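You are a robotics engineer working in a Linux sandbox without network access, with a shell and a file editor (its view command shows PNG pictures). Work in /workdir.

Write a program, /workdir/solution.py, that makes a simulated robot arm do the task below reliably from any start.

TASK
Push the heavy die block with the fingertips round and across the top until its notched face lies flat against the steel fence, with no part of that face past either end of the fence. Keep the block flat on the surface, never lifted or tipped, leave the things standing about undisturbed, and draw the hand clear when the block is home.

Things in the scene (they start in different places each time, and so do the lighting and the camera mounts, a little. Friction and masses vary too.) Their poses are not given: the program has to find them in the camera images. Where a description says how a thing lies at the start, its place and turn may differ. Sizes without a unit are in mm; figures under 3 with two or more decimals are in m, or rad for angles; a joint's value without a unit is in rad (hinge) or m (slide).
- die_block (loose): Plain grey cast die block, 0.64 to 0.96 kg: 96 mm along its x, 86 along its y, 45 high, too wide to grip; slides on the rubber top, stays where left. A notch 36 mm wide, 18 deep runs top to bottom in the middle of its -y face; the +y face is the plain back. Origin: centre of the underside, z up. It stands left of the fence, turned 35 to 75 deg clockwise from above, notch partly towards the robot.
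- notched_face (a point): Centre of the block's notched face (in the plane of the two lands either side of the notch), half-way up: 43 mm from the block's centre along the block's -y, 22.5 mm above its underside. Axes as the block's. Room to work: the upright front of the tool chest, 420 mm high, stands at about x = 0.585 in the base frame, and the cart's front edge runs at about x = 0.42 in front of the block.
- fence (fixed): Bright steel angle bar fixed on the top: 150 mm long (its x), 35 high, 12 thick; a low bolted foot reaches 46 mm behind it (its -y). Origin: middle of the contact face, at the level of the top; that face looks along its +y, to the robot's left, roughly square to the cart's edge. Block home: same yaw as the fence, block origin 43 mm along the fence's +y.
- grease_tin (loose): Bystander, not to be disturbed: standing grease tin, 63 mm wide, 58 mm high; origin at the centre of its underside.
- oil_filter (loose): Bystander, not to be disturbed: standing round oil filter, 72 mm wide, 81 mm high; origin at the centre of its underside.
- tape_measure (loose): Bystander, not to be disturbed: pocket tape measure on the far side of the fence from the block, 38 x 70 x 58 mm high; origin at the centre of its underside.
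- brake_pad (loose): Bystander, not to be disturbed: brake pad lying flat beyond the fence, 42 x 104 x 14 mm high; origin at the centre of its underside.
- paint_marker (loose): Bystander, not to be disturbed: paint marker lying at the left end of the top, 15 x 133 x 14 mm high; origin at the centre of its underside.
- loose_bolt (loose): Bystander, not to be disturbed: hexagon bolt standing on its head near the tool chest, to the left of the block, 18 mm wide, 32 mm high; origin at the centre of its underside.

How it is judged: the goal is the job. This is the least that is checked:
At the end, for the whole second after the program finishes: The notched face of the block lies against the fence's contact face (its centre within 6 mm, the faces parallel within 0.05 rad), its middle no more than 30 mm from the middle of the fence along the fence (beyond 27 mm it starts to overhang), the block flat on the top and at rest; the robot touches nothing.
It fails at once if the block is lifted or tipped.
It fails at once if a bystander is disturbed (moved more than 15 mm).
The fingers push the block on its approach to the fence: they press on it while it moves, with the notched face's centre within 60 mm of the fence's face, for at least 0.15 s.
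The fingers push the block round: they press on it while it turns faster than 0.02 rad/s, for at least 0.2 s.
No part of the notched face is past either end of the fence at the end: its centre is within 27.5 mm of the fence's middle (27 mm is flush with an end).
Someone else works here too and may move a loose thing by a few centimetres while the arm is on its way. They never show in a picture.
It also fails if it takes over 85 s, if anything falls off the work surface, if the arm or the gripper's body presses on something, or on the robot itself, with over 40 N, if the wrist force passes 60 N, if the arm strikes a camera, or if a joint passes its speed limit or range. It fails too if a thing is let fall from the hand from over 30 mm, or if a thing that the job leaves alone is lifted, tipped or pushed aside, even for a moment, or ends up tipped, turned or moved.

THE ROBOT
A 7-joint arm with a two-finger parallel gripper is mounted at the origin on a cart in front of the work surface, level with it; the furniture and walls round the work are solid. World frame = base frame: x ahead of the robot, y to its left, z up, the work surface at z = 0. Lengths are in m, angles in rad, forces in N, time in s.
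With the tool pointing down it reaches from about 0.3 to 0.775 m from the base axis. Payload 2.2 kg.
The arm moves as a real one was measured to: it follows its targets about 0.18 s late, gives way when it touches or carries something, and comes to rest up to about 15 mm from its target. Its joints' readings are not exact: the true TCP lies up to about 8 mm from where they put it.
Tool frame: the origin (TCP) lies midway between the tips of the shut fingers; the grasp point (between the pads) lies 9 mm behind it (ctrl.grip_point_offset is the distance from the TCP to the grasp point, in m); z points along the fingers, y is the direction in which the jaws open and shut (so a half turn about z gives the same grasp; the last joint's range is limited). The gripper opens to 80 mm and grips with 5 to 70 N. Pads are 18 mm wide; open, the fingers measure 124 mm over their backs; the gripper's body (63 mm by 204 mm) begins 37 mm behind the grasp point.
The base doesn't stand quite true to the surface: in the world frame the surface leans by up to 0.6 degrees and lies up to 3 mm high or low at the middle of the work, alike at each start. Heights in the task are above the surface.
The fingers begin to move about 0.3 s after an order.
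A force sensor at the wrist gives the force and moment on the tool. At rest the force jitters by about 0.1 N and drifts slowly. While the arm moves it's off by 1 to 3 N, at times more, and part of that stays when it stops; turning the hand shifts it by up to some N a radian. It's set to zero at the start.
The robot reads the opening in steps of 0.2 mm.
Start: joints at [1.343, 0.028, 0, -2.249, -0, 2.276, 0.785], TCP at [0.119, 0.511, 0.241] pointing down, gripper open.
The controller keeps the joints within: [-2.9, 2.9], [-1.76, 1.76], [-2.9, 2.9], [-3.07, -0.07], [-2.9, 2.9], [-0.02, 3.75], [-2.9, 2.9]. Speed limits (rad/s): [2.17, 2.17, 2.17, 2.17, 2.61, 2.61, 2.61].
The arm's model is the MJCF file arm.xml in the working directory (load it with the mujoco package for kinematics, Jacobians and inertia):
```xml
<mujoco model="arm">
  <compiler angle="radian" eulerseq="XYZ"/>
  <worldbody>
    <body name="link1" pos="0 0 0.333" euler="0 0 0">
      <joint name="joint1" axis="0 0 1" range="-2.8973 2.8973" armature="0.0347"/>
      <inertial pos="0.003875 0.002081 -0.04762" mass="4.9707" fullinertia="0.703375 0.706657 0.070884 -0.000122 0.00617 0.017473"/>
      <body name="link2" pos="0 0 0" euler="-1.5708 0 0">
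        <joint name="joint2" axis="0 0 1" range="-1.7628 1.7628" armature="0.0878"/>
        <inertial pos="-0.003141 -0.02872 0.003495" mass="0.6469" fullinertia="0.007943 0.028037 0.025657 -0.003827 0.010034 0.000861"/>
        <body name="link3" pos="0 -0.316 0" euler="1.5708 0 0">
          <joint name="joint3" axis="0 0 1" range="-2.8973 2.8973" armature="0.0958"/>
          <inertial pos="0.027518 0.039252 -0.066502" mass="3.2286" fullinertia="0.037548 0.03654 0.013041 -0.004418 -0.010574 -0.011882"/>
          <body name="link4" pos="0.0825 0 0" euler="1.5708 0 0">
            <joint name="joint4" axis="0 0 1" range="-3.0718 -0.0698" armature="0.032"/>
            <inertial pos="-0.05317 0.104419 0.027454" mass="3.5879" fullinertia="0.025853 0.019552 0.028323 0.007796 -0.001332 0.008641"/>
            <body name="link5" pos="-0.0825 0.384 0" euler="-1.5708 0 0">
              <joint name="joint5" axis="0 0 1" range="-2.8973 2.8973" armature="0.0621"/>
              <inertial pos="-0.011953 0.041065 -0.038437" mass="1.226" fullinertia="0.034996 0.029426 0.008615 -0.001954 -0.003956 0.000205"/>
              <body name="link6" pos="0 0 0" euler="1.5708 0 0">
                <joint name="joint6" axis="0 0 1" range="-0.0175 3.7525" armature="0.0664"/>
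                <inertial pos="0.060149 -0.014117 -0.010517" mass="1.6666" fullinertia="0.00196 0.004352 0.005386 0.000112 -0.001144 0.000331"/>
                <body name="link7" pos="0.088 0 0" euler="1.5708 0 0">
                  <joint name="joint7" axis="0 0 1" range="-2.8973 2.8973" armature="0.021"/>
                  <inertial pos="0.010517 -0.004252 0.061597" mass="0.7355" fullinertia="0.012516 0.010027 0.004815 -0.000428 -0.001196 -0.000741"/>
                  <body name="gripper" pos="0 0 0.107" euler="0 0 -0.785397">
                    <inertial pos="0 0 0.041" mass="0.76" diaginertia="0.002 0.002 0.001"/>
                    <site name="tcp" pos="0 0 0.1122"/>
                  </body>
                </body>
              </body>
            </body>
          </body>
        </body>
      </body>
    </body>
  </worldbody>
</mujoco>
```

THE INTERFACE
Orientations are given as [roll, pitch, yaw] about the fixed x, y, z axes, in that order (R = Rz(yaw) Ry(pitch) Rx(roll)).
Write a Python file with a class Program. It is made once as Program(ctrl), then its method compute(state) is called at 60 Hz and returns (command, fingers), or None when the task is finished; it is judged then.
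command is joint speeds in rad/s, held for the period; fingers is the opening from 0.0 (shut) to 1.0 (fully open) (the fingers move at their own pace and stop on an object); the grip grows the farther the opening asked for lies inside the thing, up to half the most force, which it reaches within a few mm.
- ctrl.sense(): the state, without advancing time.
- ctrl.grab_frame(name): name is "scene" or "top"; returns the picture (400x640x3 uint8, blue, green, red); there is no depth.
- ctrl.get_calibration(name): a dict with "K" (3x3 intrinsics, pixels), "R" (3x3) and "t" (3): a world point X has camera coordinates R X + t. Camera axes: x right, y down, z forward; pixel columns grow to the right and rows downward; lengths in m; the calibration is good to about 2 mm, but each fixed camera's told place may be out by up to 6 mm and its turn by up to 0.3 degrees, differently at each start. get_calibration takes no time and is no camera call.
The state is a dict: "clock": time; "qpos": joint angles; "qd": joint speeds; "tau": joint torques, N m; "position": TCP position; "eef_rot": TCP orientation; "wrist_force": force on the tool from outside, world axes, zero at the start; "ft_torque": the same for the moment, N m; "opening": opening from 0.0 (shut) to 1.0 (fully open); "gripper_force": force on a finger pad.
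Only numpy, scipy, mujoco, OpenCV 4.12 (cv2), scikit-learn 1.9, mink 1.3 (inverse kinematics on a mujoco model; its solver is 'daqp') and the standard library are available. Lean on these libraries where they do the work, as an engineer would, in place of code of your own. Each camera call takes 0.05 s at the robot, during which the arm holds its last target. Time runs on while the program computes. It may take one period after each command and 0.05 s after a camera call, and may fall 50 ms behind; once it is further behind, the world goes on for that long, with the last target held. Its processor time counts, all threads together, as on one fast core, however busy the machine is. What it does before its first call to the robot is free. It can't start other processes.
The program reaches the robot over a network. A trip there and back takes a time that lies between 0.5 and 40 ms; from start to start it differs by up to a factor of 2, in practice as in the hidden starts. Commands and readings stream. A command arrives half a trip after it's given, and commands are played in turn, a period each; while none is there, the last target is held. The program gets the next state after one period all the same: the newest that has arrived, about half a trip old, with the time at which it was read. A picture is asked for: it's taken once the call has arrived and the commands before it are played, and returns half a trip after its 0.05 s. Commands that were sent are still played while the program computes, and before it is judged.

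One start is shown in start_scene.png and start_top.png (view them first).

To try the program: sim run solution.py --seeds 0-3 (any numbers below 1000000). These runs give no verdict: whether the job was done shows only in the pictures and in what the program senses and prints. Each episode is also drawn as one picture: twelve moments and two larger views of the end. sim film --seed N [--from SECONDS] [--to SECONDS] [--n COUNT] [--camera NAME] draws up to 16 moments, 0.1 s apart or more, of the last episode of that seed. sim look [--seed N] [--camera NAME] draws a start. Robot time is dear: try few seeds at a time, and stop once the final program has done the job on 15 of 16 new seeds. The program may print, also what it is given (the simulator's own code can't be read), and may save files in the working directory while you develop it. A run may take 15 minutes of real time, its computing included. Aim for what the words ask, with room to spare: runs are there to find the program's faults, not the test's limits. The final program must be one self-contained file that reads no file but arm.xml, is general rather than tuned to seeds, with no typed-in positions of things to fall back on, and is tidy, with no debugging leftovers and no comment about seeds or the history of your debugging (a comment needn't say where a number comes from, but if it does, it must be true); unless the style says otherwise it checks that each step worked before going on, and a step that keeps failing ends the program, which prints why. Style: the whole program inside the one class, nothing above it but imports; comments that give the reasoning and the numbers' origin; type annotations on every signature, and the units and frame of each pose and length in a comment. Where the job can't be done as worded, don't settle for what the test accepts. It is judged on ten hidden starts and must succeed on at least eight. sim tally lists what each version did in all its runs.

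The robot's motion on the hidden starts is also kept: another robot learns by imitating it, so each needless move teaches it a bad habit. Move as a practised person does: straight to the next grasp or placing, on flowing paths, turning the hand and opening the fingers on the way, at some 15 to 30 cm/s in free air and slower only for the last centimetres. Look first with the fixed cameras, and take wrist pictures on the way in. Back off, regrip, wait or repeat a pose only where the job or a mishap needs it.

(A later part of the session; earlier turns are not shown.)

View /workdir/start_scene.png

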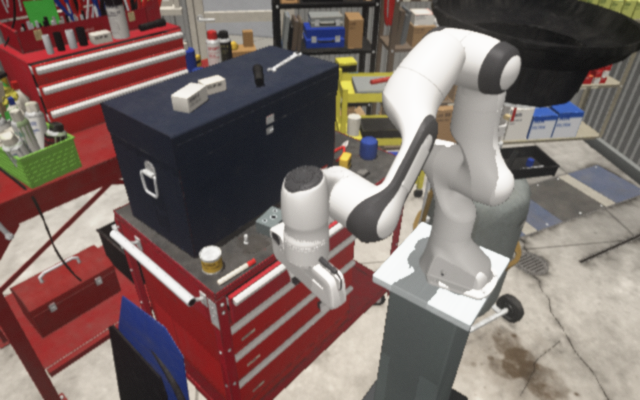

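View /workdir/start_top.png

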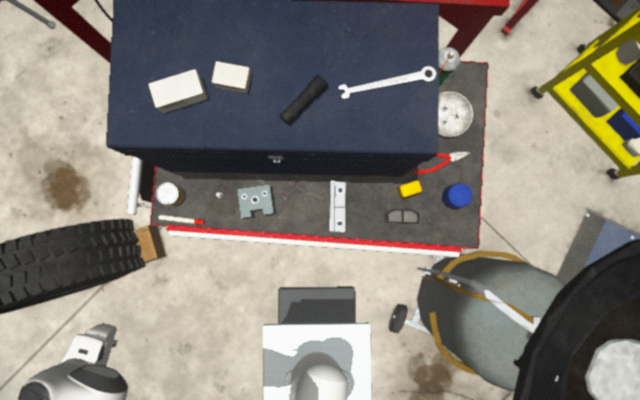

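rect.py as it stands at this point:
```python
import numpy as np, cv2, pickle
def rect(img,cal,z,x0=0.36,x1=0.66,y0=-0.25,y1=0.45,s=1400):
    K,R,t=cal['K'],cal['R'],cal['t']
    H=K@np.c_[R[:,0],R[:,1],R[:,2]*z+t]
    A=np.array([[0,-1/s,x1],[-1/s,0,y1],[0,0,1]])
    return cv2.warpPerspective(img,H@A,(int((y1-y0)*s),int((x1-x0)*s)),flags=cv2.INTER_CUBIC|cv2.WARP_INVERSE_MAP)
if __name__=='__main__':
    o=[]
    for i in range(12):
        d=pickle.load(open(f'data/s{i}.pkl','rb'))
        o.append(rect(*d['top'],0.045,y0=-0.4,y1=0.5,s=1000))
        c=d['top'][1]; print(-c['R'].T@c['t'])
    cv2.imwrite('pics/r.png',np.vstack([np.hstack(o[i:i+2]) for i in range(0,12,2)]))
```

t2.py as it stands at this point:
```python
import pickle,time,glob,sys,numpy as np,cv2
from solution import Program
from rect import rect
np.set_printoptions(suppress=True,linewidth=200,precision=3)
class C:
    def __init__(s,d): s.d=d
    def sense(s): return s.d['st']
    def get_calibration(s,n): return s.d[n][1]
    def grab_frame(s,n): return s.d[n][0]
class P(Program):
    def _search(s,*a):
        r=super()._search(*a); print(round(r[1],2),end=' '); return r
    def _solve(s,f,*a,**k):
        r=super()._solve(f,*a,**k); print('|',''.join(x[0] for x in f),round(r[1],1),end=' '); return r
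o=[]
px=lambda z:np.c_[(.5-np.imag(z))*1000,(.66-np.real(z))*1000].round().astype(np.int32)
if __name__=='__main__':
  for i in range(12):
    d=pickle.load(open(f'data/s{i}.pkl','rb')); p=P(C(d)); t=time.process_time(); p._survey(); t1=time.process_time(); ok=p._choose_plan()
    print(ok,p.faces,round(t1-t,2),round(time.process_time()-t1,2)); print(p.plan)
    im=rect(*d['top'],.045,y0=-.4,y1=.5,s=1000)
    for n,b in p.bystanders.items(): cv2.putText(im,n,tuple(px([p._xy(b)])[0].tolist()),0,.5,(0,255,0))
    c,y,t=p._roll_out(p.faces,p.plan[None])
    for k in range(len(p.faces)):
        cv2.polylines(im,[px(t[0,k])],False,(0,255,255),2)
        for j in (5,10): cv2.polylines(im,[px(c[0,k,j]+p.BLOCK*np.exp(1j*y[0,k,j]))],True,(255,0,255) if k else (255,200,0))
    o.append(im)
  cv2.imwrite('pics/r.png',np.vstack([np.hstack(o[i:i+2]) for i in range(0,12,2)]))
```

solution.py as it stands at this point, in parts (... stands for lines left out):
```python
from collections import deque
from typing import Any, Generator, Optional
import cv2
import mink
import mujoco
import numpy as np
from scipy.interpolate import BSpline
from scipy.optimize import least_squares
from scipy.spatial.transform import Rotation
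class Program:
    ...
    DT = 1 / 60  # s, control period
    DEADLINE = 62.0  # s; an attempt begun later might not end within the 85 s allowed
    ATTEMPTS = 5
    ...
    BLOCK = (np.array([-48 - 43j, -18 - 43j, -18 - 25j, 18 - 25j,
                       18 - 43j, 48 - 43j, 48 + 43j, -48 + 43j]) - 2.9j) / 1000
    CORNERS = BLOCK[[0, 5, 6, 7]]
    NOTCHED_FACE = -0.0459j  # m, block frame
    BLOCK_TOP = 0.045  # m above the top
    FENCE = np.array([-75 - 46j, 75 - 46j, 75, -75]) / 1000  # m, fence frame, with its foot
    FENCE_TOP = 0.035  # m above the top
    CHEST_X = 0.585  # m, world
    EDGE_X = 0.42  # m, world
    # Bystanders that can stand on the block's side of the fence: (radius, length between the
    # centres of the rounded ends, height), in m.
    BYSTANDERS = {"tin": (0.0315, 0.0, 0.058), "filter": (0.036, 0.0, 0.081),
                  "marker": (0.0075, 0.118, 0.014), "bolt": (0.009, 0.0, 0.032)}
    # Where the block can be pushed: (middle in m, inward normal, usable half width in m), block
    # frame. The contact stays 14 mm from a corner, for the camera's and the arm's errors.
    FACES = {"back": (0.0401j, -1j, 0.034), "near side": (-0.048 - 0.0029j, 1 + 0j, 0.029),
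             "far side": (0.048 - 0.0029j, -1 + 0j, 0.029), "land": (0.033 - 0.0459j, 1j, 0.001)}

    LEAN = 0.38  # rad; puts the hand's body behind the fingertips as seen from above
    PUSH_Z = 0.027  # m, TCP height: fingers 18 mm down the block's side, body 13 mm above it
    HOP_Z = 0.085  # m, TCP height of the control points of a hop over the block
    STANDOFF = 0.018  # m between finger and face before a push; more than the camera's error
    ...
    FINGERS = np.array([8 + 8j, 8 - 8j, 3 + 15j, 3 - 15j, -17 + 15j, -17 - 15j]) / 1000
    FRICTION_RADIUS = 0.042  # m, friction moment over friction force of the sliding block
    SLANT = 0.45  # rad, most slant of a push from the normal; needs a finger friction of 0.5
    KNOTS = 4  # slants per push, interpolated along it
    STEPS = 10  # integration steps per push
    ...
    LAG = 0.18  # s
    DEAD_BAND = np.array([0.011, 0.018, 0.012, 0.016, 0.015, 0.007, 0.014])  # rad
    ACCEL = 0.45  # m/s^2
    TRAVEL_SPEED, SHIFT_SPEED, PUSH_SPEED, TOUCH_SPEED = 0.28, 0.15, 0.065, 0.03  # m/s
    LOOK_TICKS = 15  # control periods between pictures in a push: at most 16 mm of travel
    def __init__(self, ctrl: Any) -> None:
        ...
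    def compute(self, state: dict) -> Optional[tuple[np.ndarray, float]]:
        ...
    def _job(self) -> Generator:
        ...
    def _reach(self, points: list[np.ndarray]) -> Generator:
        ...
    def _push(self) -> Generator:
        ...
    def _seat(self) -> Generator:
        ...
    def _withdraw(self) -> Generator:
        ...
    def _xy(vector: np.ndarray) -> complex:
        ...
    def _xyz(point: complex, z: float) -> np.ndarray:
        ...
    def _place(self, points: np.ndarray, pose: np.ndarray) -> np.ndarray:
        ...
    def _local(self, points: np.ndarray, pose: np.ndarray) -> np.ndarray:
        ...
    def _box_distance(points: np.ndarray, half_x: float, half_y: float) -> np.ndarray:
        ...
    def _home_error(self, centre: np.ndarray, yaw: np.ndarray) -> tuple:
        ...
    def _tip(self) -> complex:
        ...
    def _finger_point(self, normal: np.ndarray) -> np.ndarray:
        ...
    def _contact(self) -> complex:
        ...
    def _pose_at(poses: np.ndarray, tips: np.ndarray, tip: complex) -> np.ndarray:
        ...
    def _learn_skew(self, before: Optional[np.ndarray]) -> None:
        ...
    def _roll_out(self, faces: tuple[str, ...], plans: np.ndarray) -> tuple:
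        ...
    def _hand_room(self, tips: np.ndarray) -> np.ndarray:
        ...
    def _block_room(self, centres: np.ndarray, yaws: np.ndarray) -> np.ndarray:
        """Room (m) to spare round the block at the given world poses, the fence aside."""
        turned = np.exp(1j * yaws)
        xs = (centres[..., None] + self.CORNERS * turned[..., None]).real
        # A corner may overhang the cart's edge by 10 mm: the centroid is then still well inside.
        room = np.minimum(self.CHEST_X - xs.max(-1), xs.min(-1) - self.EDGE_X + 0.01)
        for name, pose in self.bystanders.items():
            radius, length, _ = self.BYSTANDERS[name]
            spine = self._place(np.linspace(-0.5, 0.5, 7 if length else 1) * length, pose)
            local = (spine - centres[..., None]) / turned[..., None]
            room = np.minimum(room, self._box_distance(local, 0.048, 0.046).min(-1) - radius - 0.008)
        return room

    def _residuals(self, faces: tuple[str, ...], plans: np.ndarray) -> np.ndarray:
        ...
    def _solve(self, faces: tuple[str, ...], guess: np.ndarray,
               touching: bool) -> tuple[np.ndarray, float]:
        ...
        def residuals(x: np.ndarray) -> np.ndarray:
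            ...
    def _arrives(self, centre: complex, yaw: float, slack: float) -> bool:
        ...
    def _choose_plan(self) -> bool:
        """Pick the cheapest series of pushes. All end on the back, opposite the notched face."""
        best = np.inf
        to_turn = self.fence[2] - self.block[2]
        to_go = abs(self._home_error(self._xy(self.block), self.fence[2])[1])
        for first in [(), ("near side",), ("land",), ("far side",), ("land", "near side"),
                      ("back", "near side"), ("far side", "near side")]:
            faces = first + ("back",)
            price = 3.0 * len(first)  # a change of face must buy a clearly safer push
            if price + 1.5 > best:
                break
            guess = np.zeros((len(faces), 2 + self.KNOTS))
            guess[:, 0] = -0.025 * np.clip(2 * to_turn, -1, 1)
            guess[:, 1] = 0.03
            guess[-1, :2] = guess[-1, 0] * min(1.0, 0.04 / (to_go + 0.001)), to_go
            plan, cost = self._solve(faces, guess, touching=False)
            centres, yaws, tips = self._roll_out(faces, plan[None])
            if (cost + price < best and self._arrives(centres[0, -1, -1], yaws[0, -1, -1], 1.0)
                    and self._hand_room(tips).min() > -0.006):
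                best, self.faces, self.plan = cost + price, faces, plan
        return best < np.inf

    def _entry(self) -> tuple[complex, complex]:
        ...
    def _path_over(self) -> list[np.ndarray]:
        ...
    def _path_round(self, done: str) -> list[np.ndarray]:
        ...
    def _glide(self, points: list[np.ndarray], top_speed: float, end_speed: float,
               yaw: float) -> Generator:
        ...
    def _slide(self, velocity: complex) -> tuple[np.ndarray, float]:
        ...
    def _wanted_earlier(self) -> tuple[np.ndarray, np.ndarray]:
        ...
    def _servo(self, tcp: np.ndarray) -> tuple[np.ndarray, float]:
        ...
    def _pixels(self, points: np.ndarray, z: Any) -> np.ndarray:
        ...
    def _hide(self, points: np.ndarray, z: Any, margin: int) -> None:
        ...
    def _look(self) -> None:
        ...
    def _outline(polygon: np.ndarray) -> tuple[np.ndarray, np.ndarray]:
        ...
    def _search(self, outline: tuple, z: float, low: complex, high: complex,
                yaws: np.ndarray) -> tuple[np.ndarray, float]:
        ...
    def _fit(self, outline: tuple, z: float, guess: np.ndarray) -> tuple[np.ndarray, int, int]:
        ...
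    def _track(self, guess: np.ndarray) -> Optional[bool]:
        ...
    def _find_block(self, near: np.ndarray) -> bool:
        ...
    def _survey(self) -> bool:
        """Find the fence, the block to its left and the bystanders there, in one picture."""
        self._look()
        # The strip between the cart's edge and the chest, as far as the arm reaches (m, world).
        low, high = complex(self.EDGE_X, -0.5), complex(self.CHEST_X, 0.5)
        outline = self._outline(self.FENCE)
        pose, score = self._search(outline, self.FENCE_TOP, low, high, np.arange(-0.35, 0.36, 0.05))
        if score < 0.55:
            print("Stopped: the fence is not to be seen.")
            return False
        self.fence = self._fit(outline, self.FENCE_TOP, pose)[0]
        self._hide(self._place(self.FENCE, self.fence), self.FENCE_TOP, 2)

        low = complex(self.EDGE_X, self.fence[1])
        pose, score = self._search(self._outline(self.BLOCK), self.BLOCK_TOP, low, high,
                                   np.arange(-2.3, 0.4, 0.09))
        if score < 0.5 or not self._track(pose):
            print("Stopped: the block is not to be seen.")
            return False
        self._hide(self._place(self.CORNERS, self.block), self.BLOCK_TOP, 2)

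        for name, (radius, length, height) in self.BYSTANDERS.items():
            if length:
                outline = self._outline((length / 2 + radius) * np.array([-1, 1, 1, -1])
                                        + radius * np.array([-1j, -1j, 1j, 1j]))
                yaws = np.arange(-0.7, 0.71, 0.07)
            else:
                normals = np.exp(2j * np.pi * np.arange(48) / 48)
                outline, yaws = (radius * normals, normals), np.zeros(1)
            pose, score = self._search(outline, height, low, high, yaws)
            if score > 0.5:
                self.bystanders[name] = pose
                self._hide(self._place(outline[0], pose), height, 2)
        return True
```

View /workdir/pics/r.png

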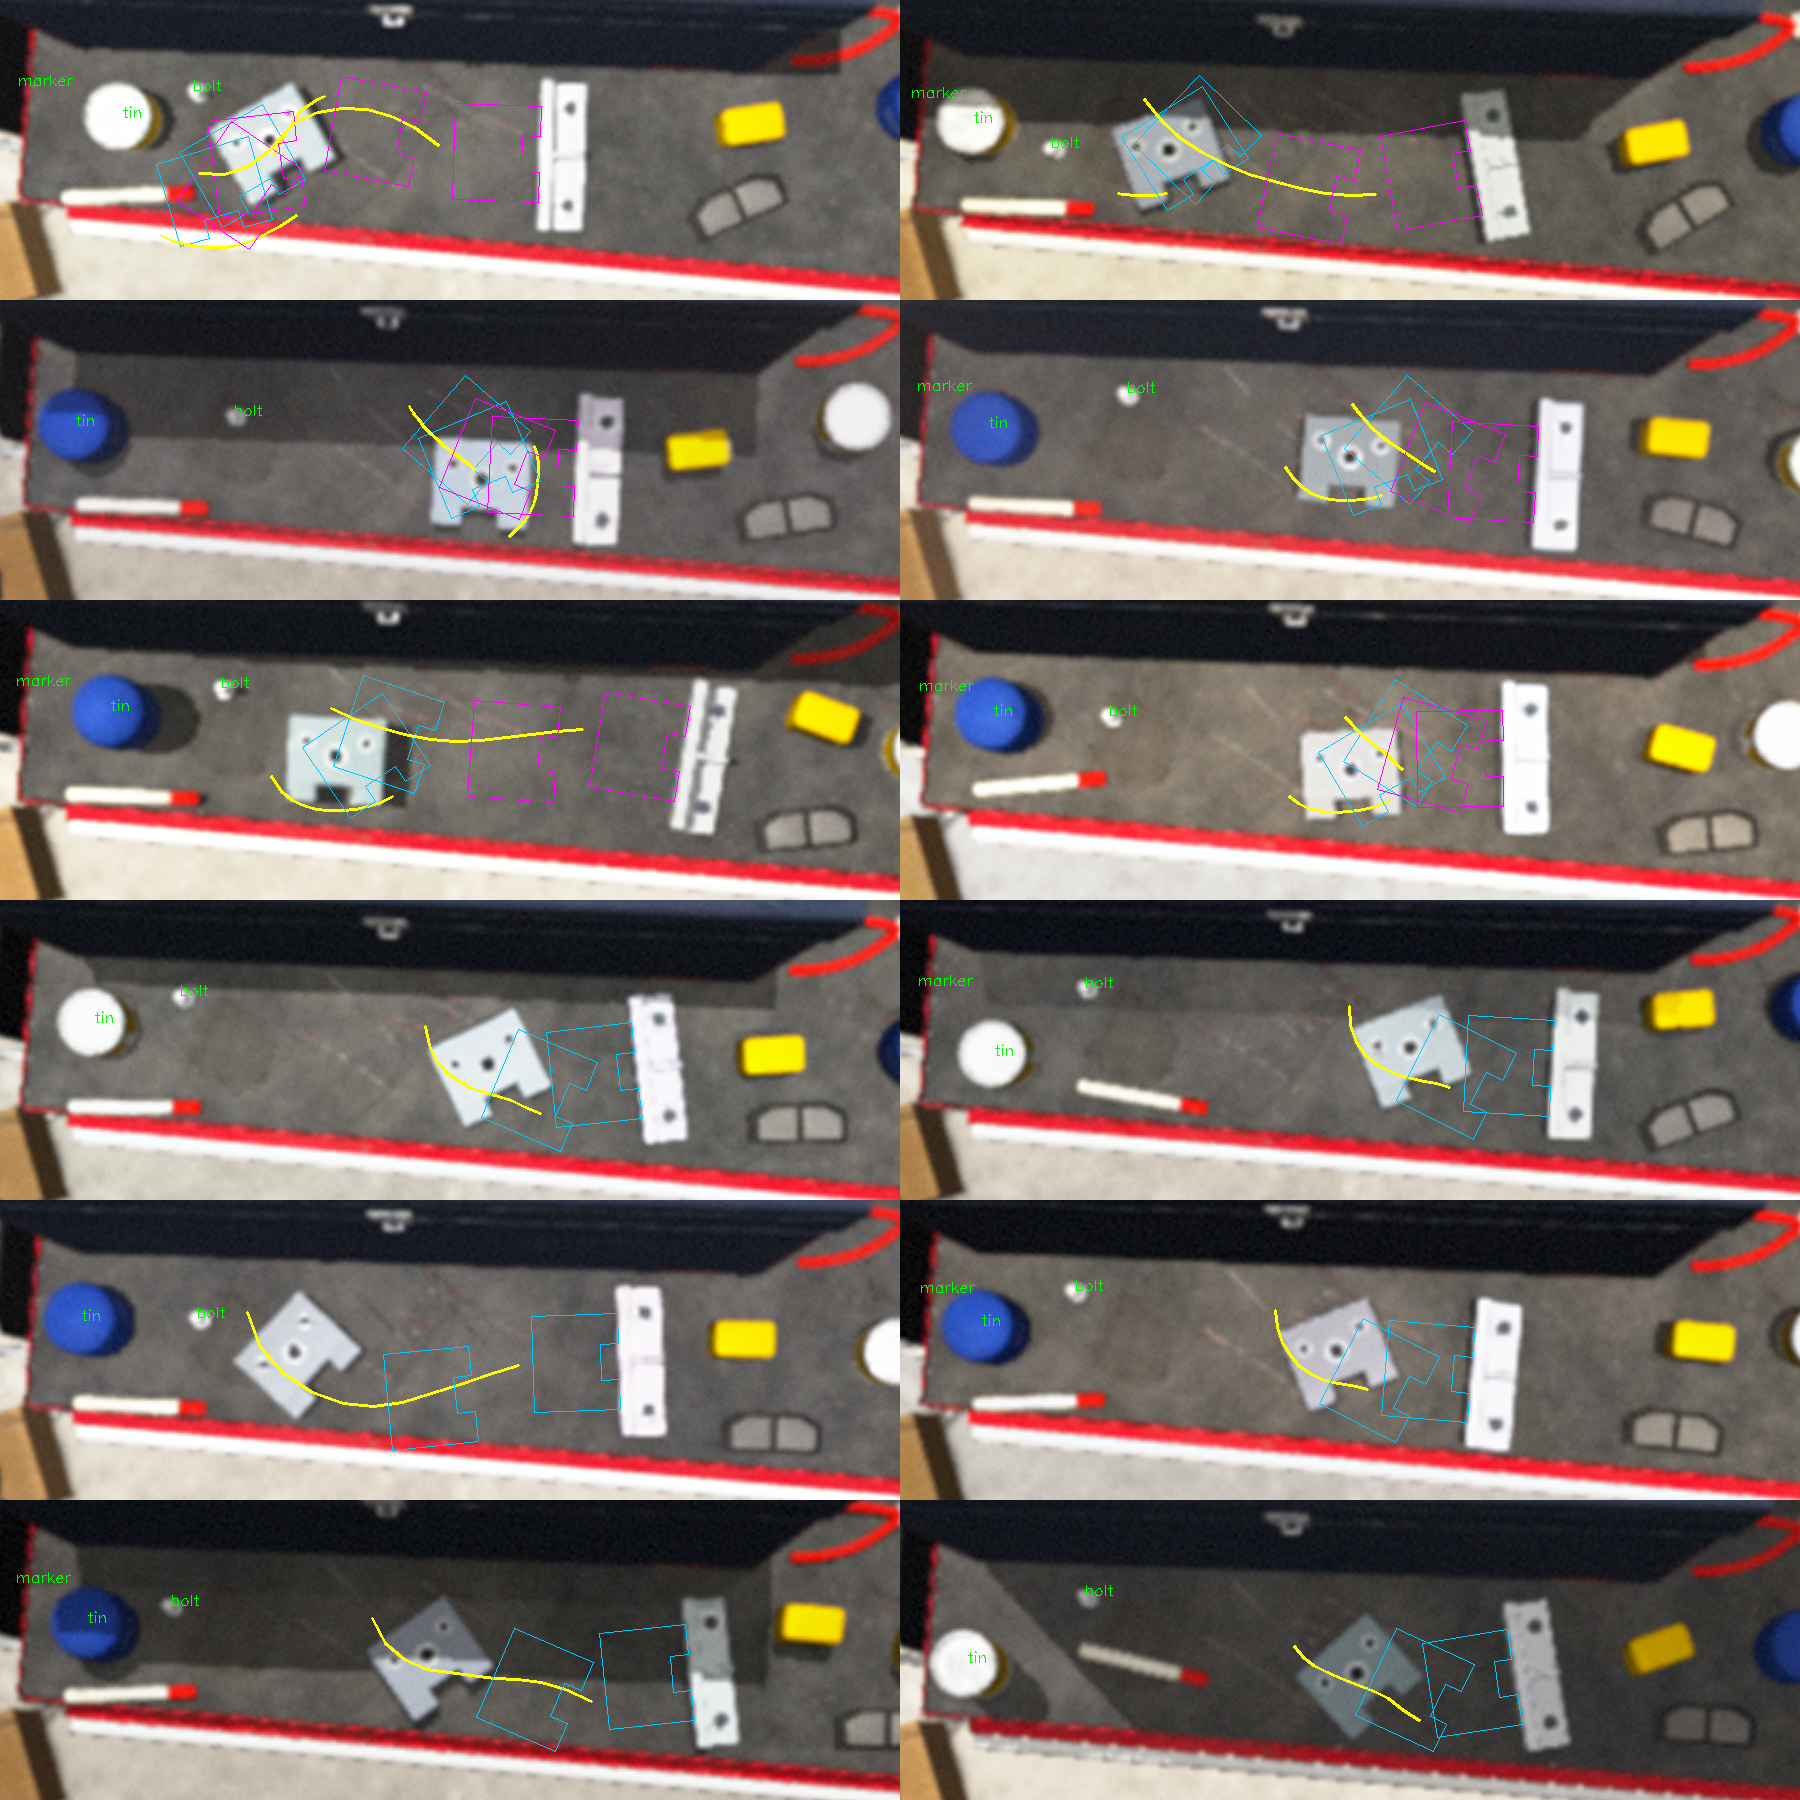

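```bash
cd /workdir; python - <<'E'
s=open('solution.py').read()
def rep(a,b):
    global s
    assert s.count(a)==1,a
    s=s.replace(a,b)
rep('''    # centres of the rounded ends, height), in m.
    BYSTANDERS = {"tin": (0.0315, 0.0, 0.058), "filter": (0.036, 0.0, 0.081),
                  "marker": (0.0075, 0.118, 0.014), "bolt": (0.009, 0.0, 0.032)}''',
'''    # centres of the rounded ends, height), in m. The outlines of the tin and the filter are too
    # alike to tell apart, so both count as a can of the filter's size, the larger.
    BYSTANDERS = {"can": (0.036, 0.0, 0.081), "other can": (0.036, 0.0, 0.081),
                  "marker": (0.0075, 0.118, 0.014), "bolt": (0.009, 0.0, 0.032)}''')
rep("yaws = np.arange(-0.7, 0.71, 0.07)","yaws = np.pi / 2 + np.arange(-0.7, 0.71, 0.07)  # it lies along the strip")
rep("outline, yaws = (radius * normals, normals), np.zeros(1)",
"""rings = radius * np.resize([1.0, 0.87], 48)  # the tin is 0.87 of the filter's width
                outline, yaws = (rings * normals, normals), np.zeros(1)""")
rep('''        # A corner may overhang the cart's edge by 10 mm: the centroid is then still well inside.
        room = np.minimum(self.CHEST_X - xs.max(-1), xs.min(-1) - self.EDGE_X + 0.01)''',
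'''        # The pictures show the chest's foot some 15 mm beyond CHEST_X; the block may use 10.
        room = np.minimum(self.CHEST_X + 0.01 - xs.max(-1), xs.min(-1) - self.EDGE_X)''')
a=s.index("            price = 3.0"); b=s.index("        return best < np.inf")
s=s[:a]+'''            price = 0.7 * len(first) ** 2  # a change of face must buy a clearly safer push
            # Two first guesses (place, length in m): turn the block at once, or shift it first.
            for place, length in [(-0.025 * np.clip(2 * to_turn, -1, 1), 0.03), (0.01, 0.08)]:
                if price + 0.3 > best:
                    break
                guess = np.tile([place, length] + [0.0] * self.KNOTS, (len(faces), 1))
                guess[-1, :2] = place * min(1.0, 0.04 / (to_go + 0.001)), to_go
                plan, cost = self._solve(faces, guess, touching=False)
                centres, yaws, tips = self._roll_out(faces, plan[None])
                if (cost + price < best and self._arrives(centres[0, -1, -1], yaws[0, -1, -1], 1.0)
                        and self._hand_room(tips).min() > -0.006):
                    best, self.faces, self.plan = cost + price, faces, plan
'''+s[b:]
open('solution.py','w').write(s)
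E
python t2.py | grep -v '^ *\['
cat > wrap.txt <<'E'

import pickle, traceback
Base=Program
class Program(Base):
    def __init__(s,c):
        s.L=[];s.F=[];s.S=[]
        class W:
            def __getattr__(w,n): return getattr(c,n)
            def grab_frame(w,n):
                s.raw=c.grab_frame(n); return s.raw
        super().__init__(W())
    def _look(s):
        super()._look(); s.F.append(dict(im=s.raw,st=s.state,hid=s.hidden.copy(),tr=[],yaw=s.yaw)); s.fresh=True
    def _fit(s,o,z,g):
        r=super()._fit(o,z,g); s.F[-1]['tr'].append((g.copy(),)+r); return r
    def compute(s,st):
        s.fresh=False
        try: r=super().compute(st)
        except Exception: traceback.print_exc(); print(traceback.format_exc()); r=None
        g=s.script.gi_yieldfrom; ph=g.__name__ if g else ''
        if s.fresh: s.F[-1].update(block=s.block,skew=s.skew,plan=s.plan.copy(),faces=s.faces,ph=ph)
        s.L.append(dict(st,ref=s.tcp.copy(),ph=ph,cmd=None if r is None else r[0]))
        if r is None:
            k=int(s.camera['t'][1]*1e7); print('LOG',k)
            pickle.dump(dict(L=s.L,F=s.F,cal=s.camera,fence=s.fence,by=s.bystanders),open(f'data/l{k}.pkl','wb'))
        return r
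E
cat > go.sh <<'E'
cat solution.py wrap.txt > dev.py
sim run dev.py --seeds $1 > out.txt
python - <<'P'
import re,os
for l in open('out.txt'):
    m=re.match(r'seed (\d+):',l)
    if m: sd=m[1]
    m=re.search(r'LOG (\d+)',l)
    if m: os.replace(f'data/l{m[1]}.pkl',f'data/run{sd}.pkl')
    elif 'printed' not in l and 'drawn' not in l: print(l.rstrip().replace('(forces smoothed over 0.04 s; joint_speed as a share of its limit)',''))
P
E
cat > an.py <<'E'
import sys
from rect import *
from solution import Program as P
np.set_printoptions(suppress=True,linewidth=220,precision=1,floatmode='fixed')
o=[];U=np.array([1e3,1e3,57.3])
for sd in sys.argv[1:]:
    d=pickle.load(open(f'data/run{sd}.pkl','rb')); print('seed',sd,'fence',d['fence']*U)
    T=np.array([l['clock'] for l in d['L']]);R=np.array([l['ref'] for l in d['L']])
    F=[f for f in d['F'] if 'block' in f]
    for f in F:
        st=f['st']; g,p,n,m=f['tr'][-1]; ref=np.array([np.interp(st['clock']-.18,T,c) for c in R.T])
        print(f"{st['clock']:5.2f} {f['ph'][1:6]:5} {''.join(x[0] for x in f['faces']):2} b{f['block']*U} d{(p-g)*U} {n}/{m}{'*'*(len(f['tr'])-1)} sk{np.array([f['skew'].real,f['skew'].imag])*1e3} tcp{st['position']*1e3} e{(st['position']-ref)*1e3} F{st['wrist_force']} pl{(f['plan'][:1]*([1e3,1e3]+[57.3]*4)).round().astype(int)}")
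    for k in np.linspace(1,len(F)-1,12).round().astype(int):
        f=F[k]; b=f['block']; S=1250; im=f['im'].copy(); im[f['hid']>0,2]=im[f['hid']>0,2]//2
        a=cv2.resize(rect(im,d['cal'],.045,.38,.62,b[1]-.11,b[1]+.13,S),(300,300))
        px=lambda z:np.c_[(b[1]+.13-np.imag(z))*S,(.62-np.real(z))*S].round().astype(np.int32)
        cv2.polylines(a,[px(b[0]+1j*b[1]+P.BLOCK*np.exp(1j*b[2]))],True,(255,0,255))
        t=f['st']['position']; cv2.polylines(a,[cv2.convexHull(px(t[0]+1j*t[1]+f['skew']+P.FINGERS*np.exp(1j*f['yaw'])))],True,(0,0,255))
        cv2.putText(a,f"{sd} {f['st']['clock']:.1f}",(2,14),0,.5,(0,255,0)); o.append(a)
cv2.imwrite('pics/r.png',np.vstack([np.hstack(o[i:i+6]) for i in range(0,len(o),6)]))
E
```

View /workdir/pics/r.png

```text
0.81 0.81 0.78 0.38 0.72 0.75 | b 1012.2 | b 1011.9 | nb 177.8 | nb 77.2 | lb 1084.3 | lb 895.5 | fb 189.5 | fb 188.3 | lnb 246.1 | lnb 517.0 | bnb 141.5 | bnb 141.0 | fnb 44.6 | fnb 34.5 True ('far side', 'near side', 'back') 0.24 0.17
0.82 0.77 0.79 0.39 0.77 0.71 | b 62.0 | b 62.0 | nb 0.3 True ('near side', 'back') 0.26 0.02
0.82 0.8 0.72 0.38 0.73 0.79 | b 392.1 | b 392.1 | nb 110.0 | nb 110.0 | lb 0.1 True ('land', 'back') 0.25 0.04
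0.83 0.73 0.73 0.38 0.66 0.76 | b 145.9 | b 145.8 | nb 0.3 True ('near side', 'back') 0.28 0.03
0.79 0.78 0.75 0.37 0.74 0.75 | b 199.7 | b 199.7 | nb 0.4 | nb 0.6 | lb 6.0 | lb 8.1 | fb 1.0 | fb 20.4 True ('near side', 'back') 0.37 0.12
0.8 0.75 0.75 0.36 0.76 0.69 | b 165.7 | b 165.7 | nb 0.3 | nb 0.3 | lb 0.1 True ('land', 'back') 0.26 0.04
0.81 0.8 0.79 0.42 0.71 0.74 | b 13.6 | b 13.6 | nb 0.2 True ('near side', 'back') 0.28 0.03
0.82 0.79 0.8 0.42 0.8 0.76 | b 2.4 | b 2.4 | nb 0.2 True ('near side', 'back') 0.29 0.03
0.82 0.8 0.75 0.39 0.69 0.75 | b 6.3 | b 6.3 | nb 0.1 True ('near side', 'back') 0.25 0.03
0.81 0.74 0.76 0.38 0.74 0.7 | b 2.0 | b 1.9 | nb 0.2 True ('near side', 'back') 0.25 0.03
0.81 0.8 0.66 0.35 0.8 0.77 | b 6.6 | b 6.6 | nb 0.1 True ('near side', 'back') 0.4 0.03
0.84 0.75 0.75 0.4 0.82 0.77 | b 12.2 | b 11.8 | nb 0.1 True ('near side', 'back') 0.26 0.03
```

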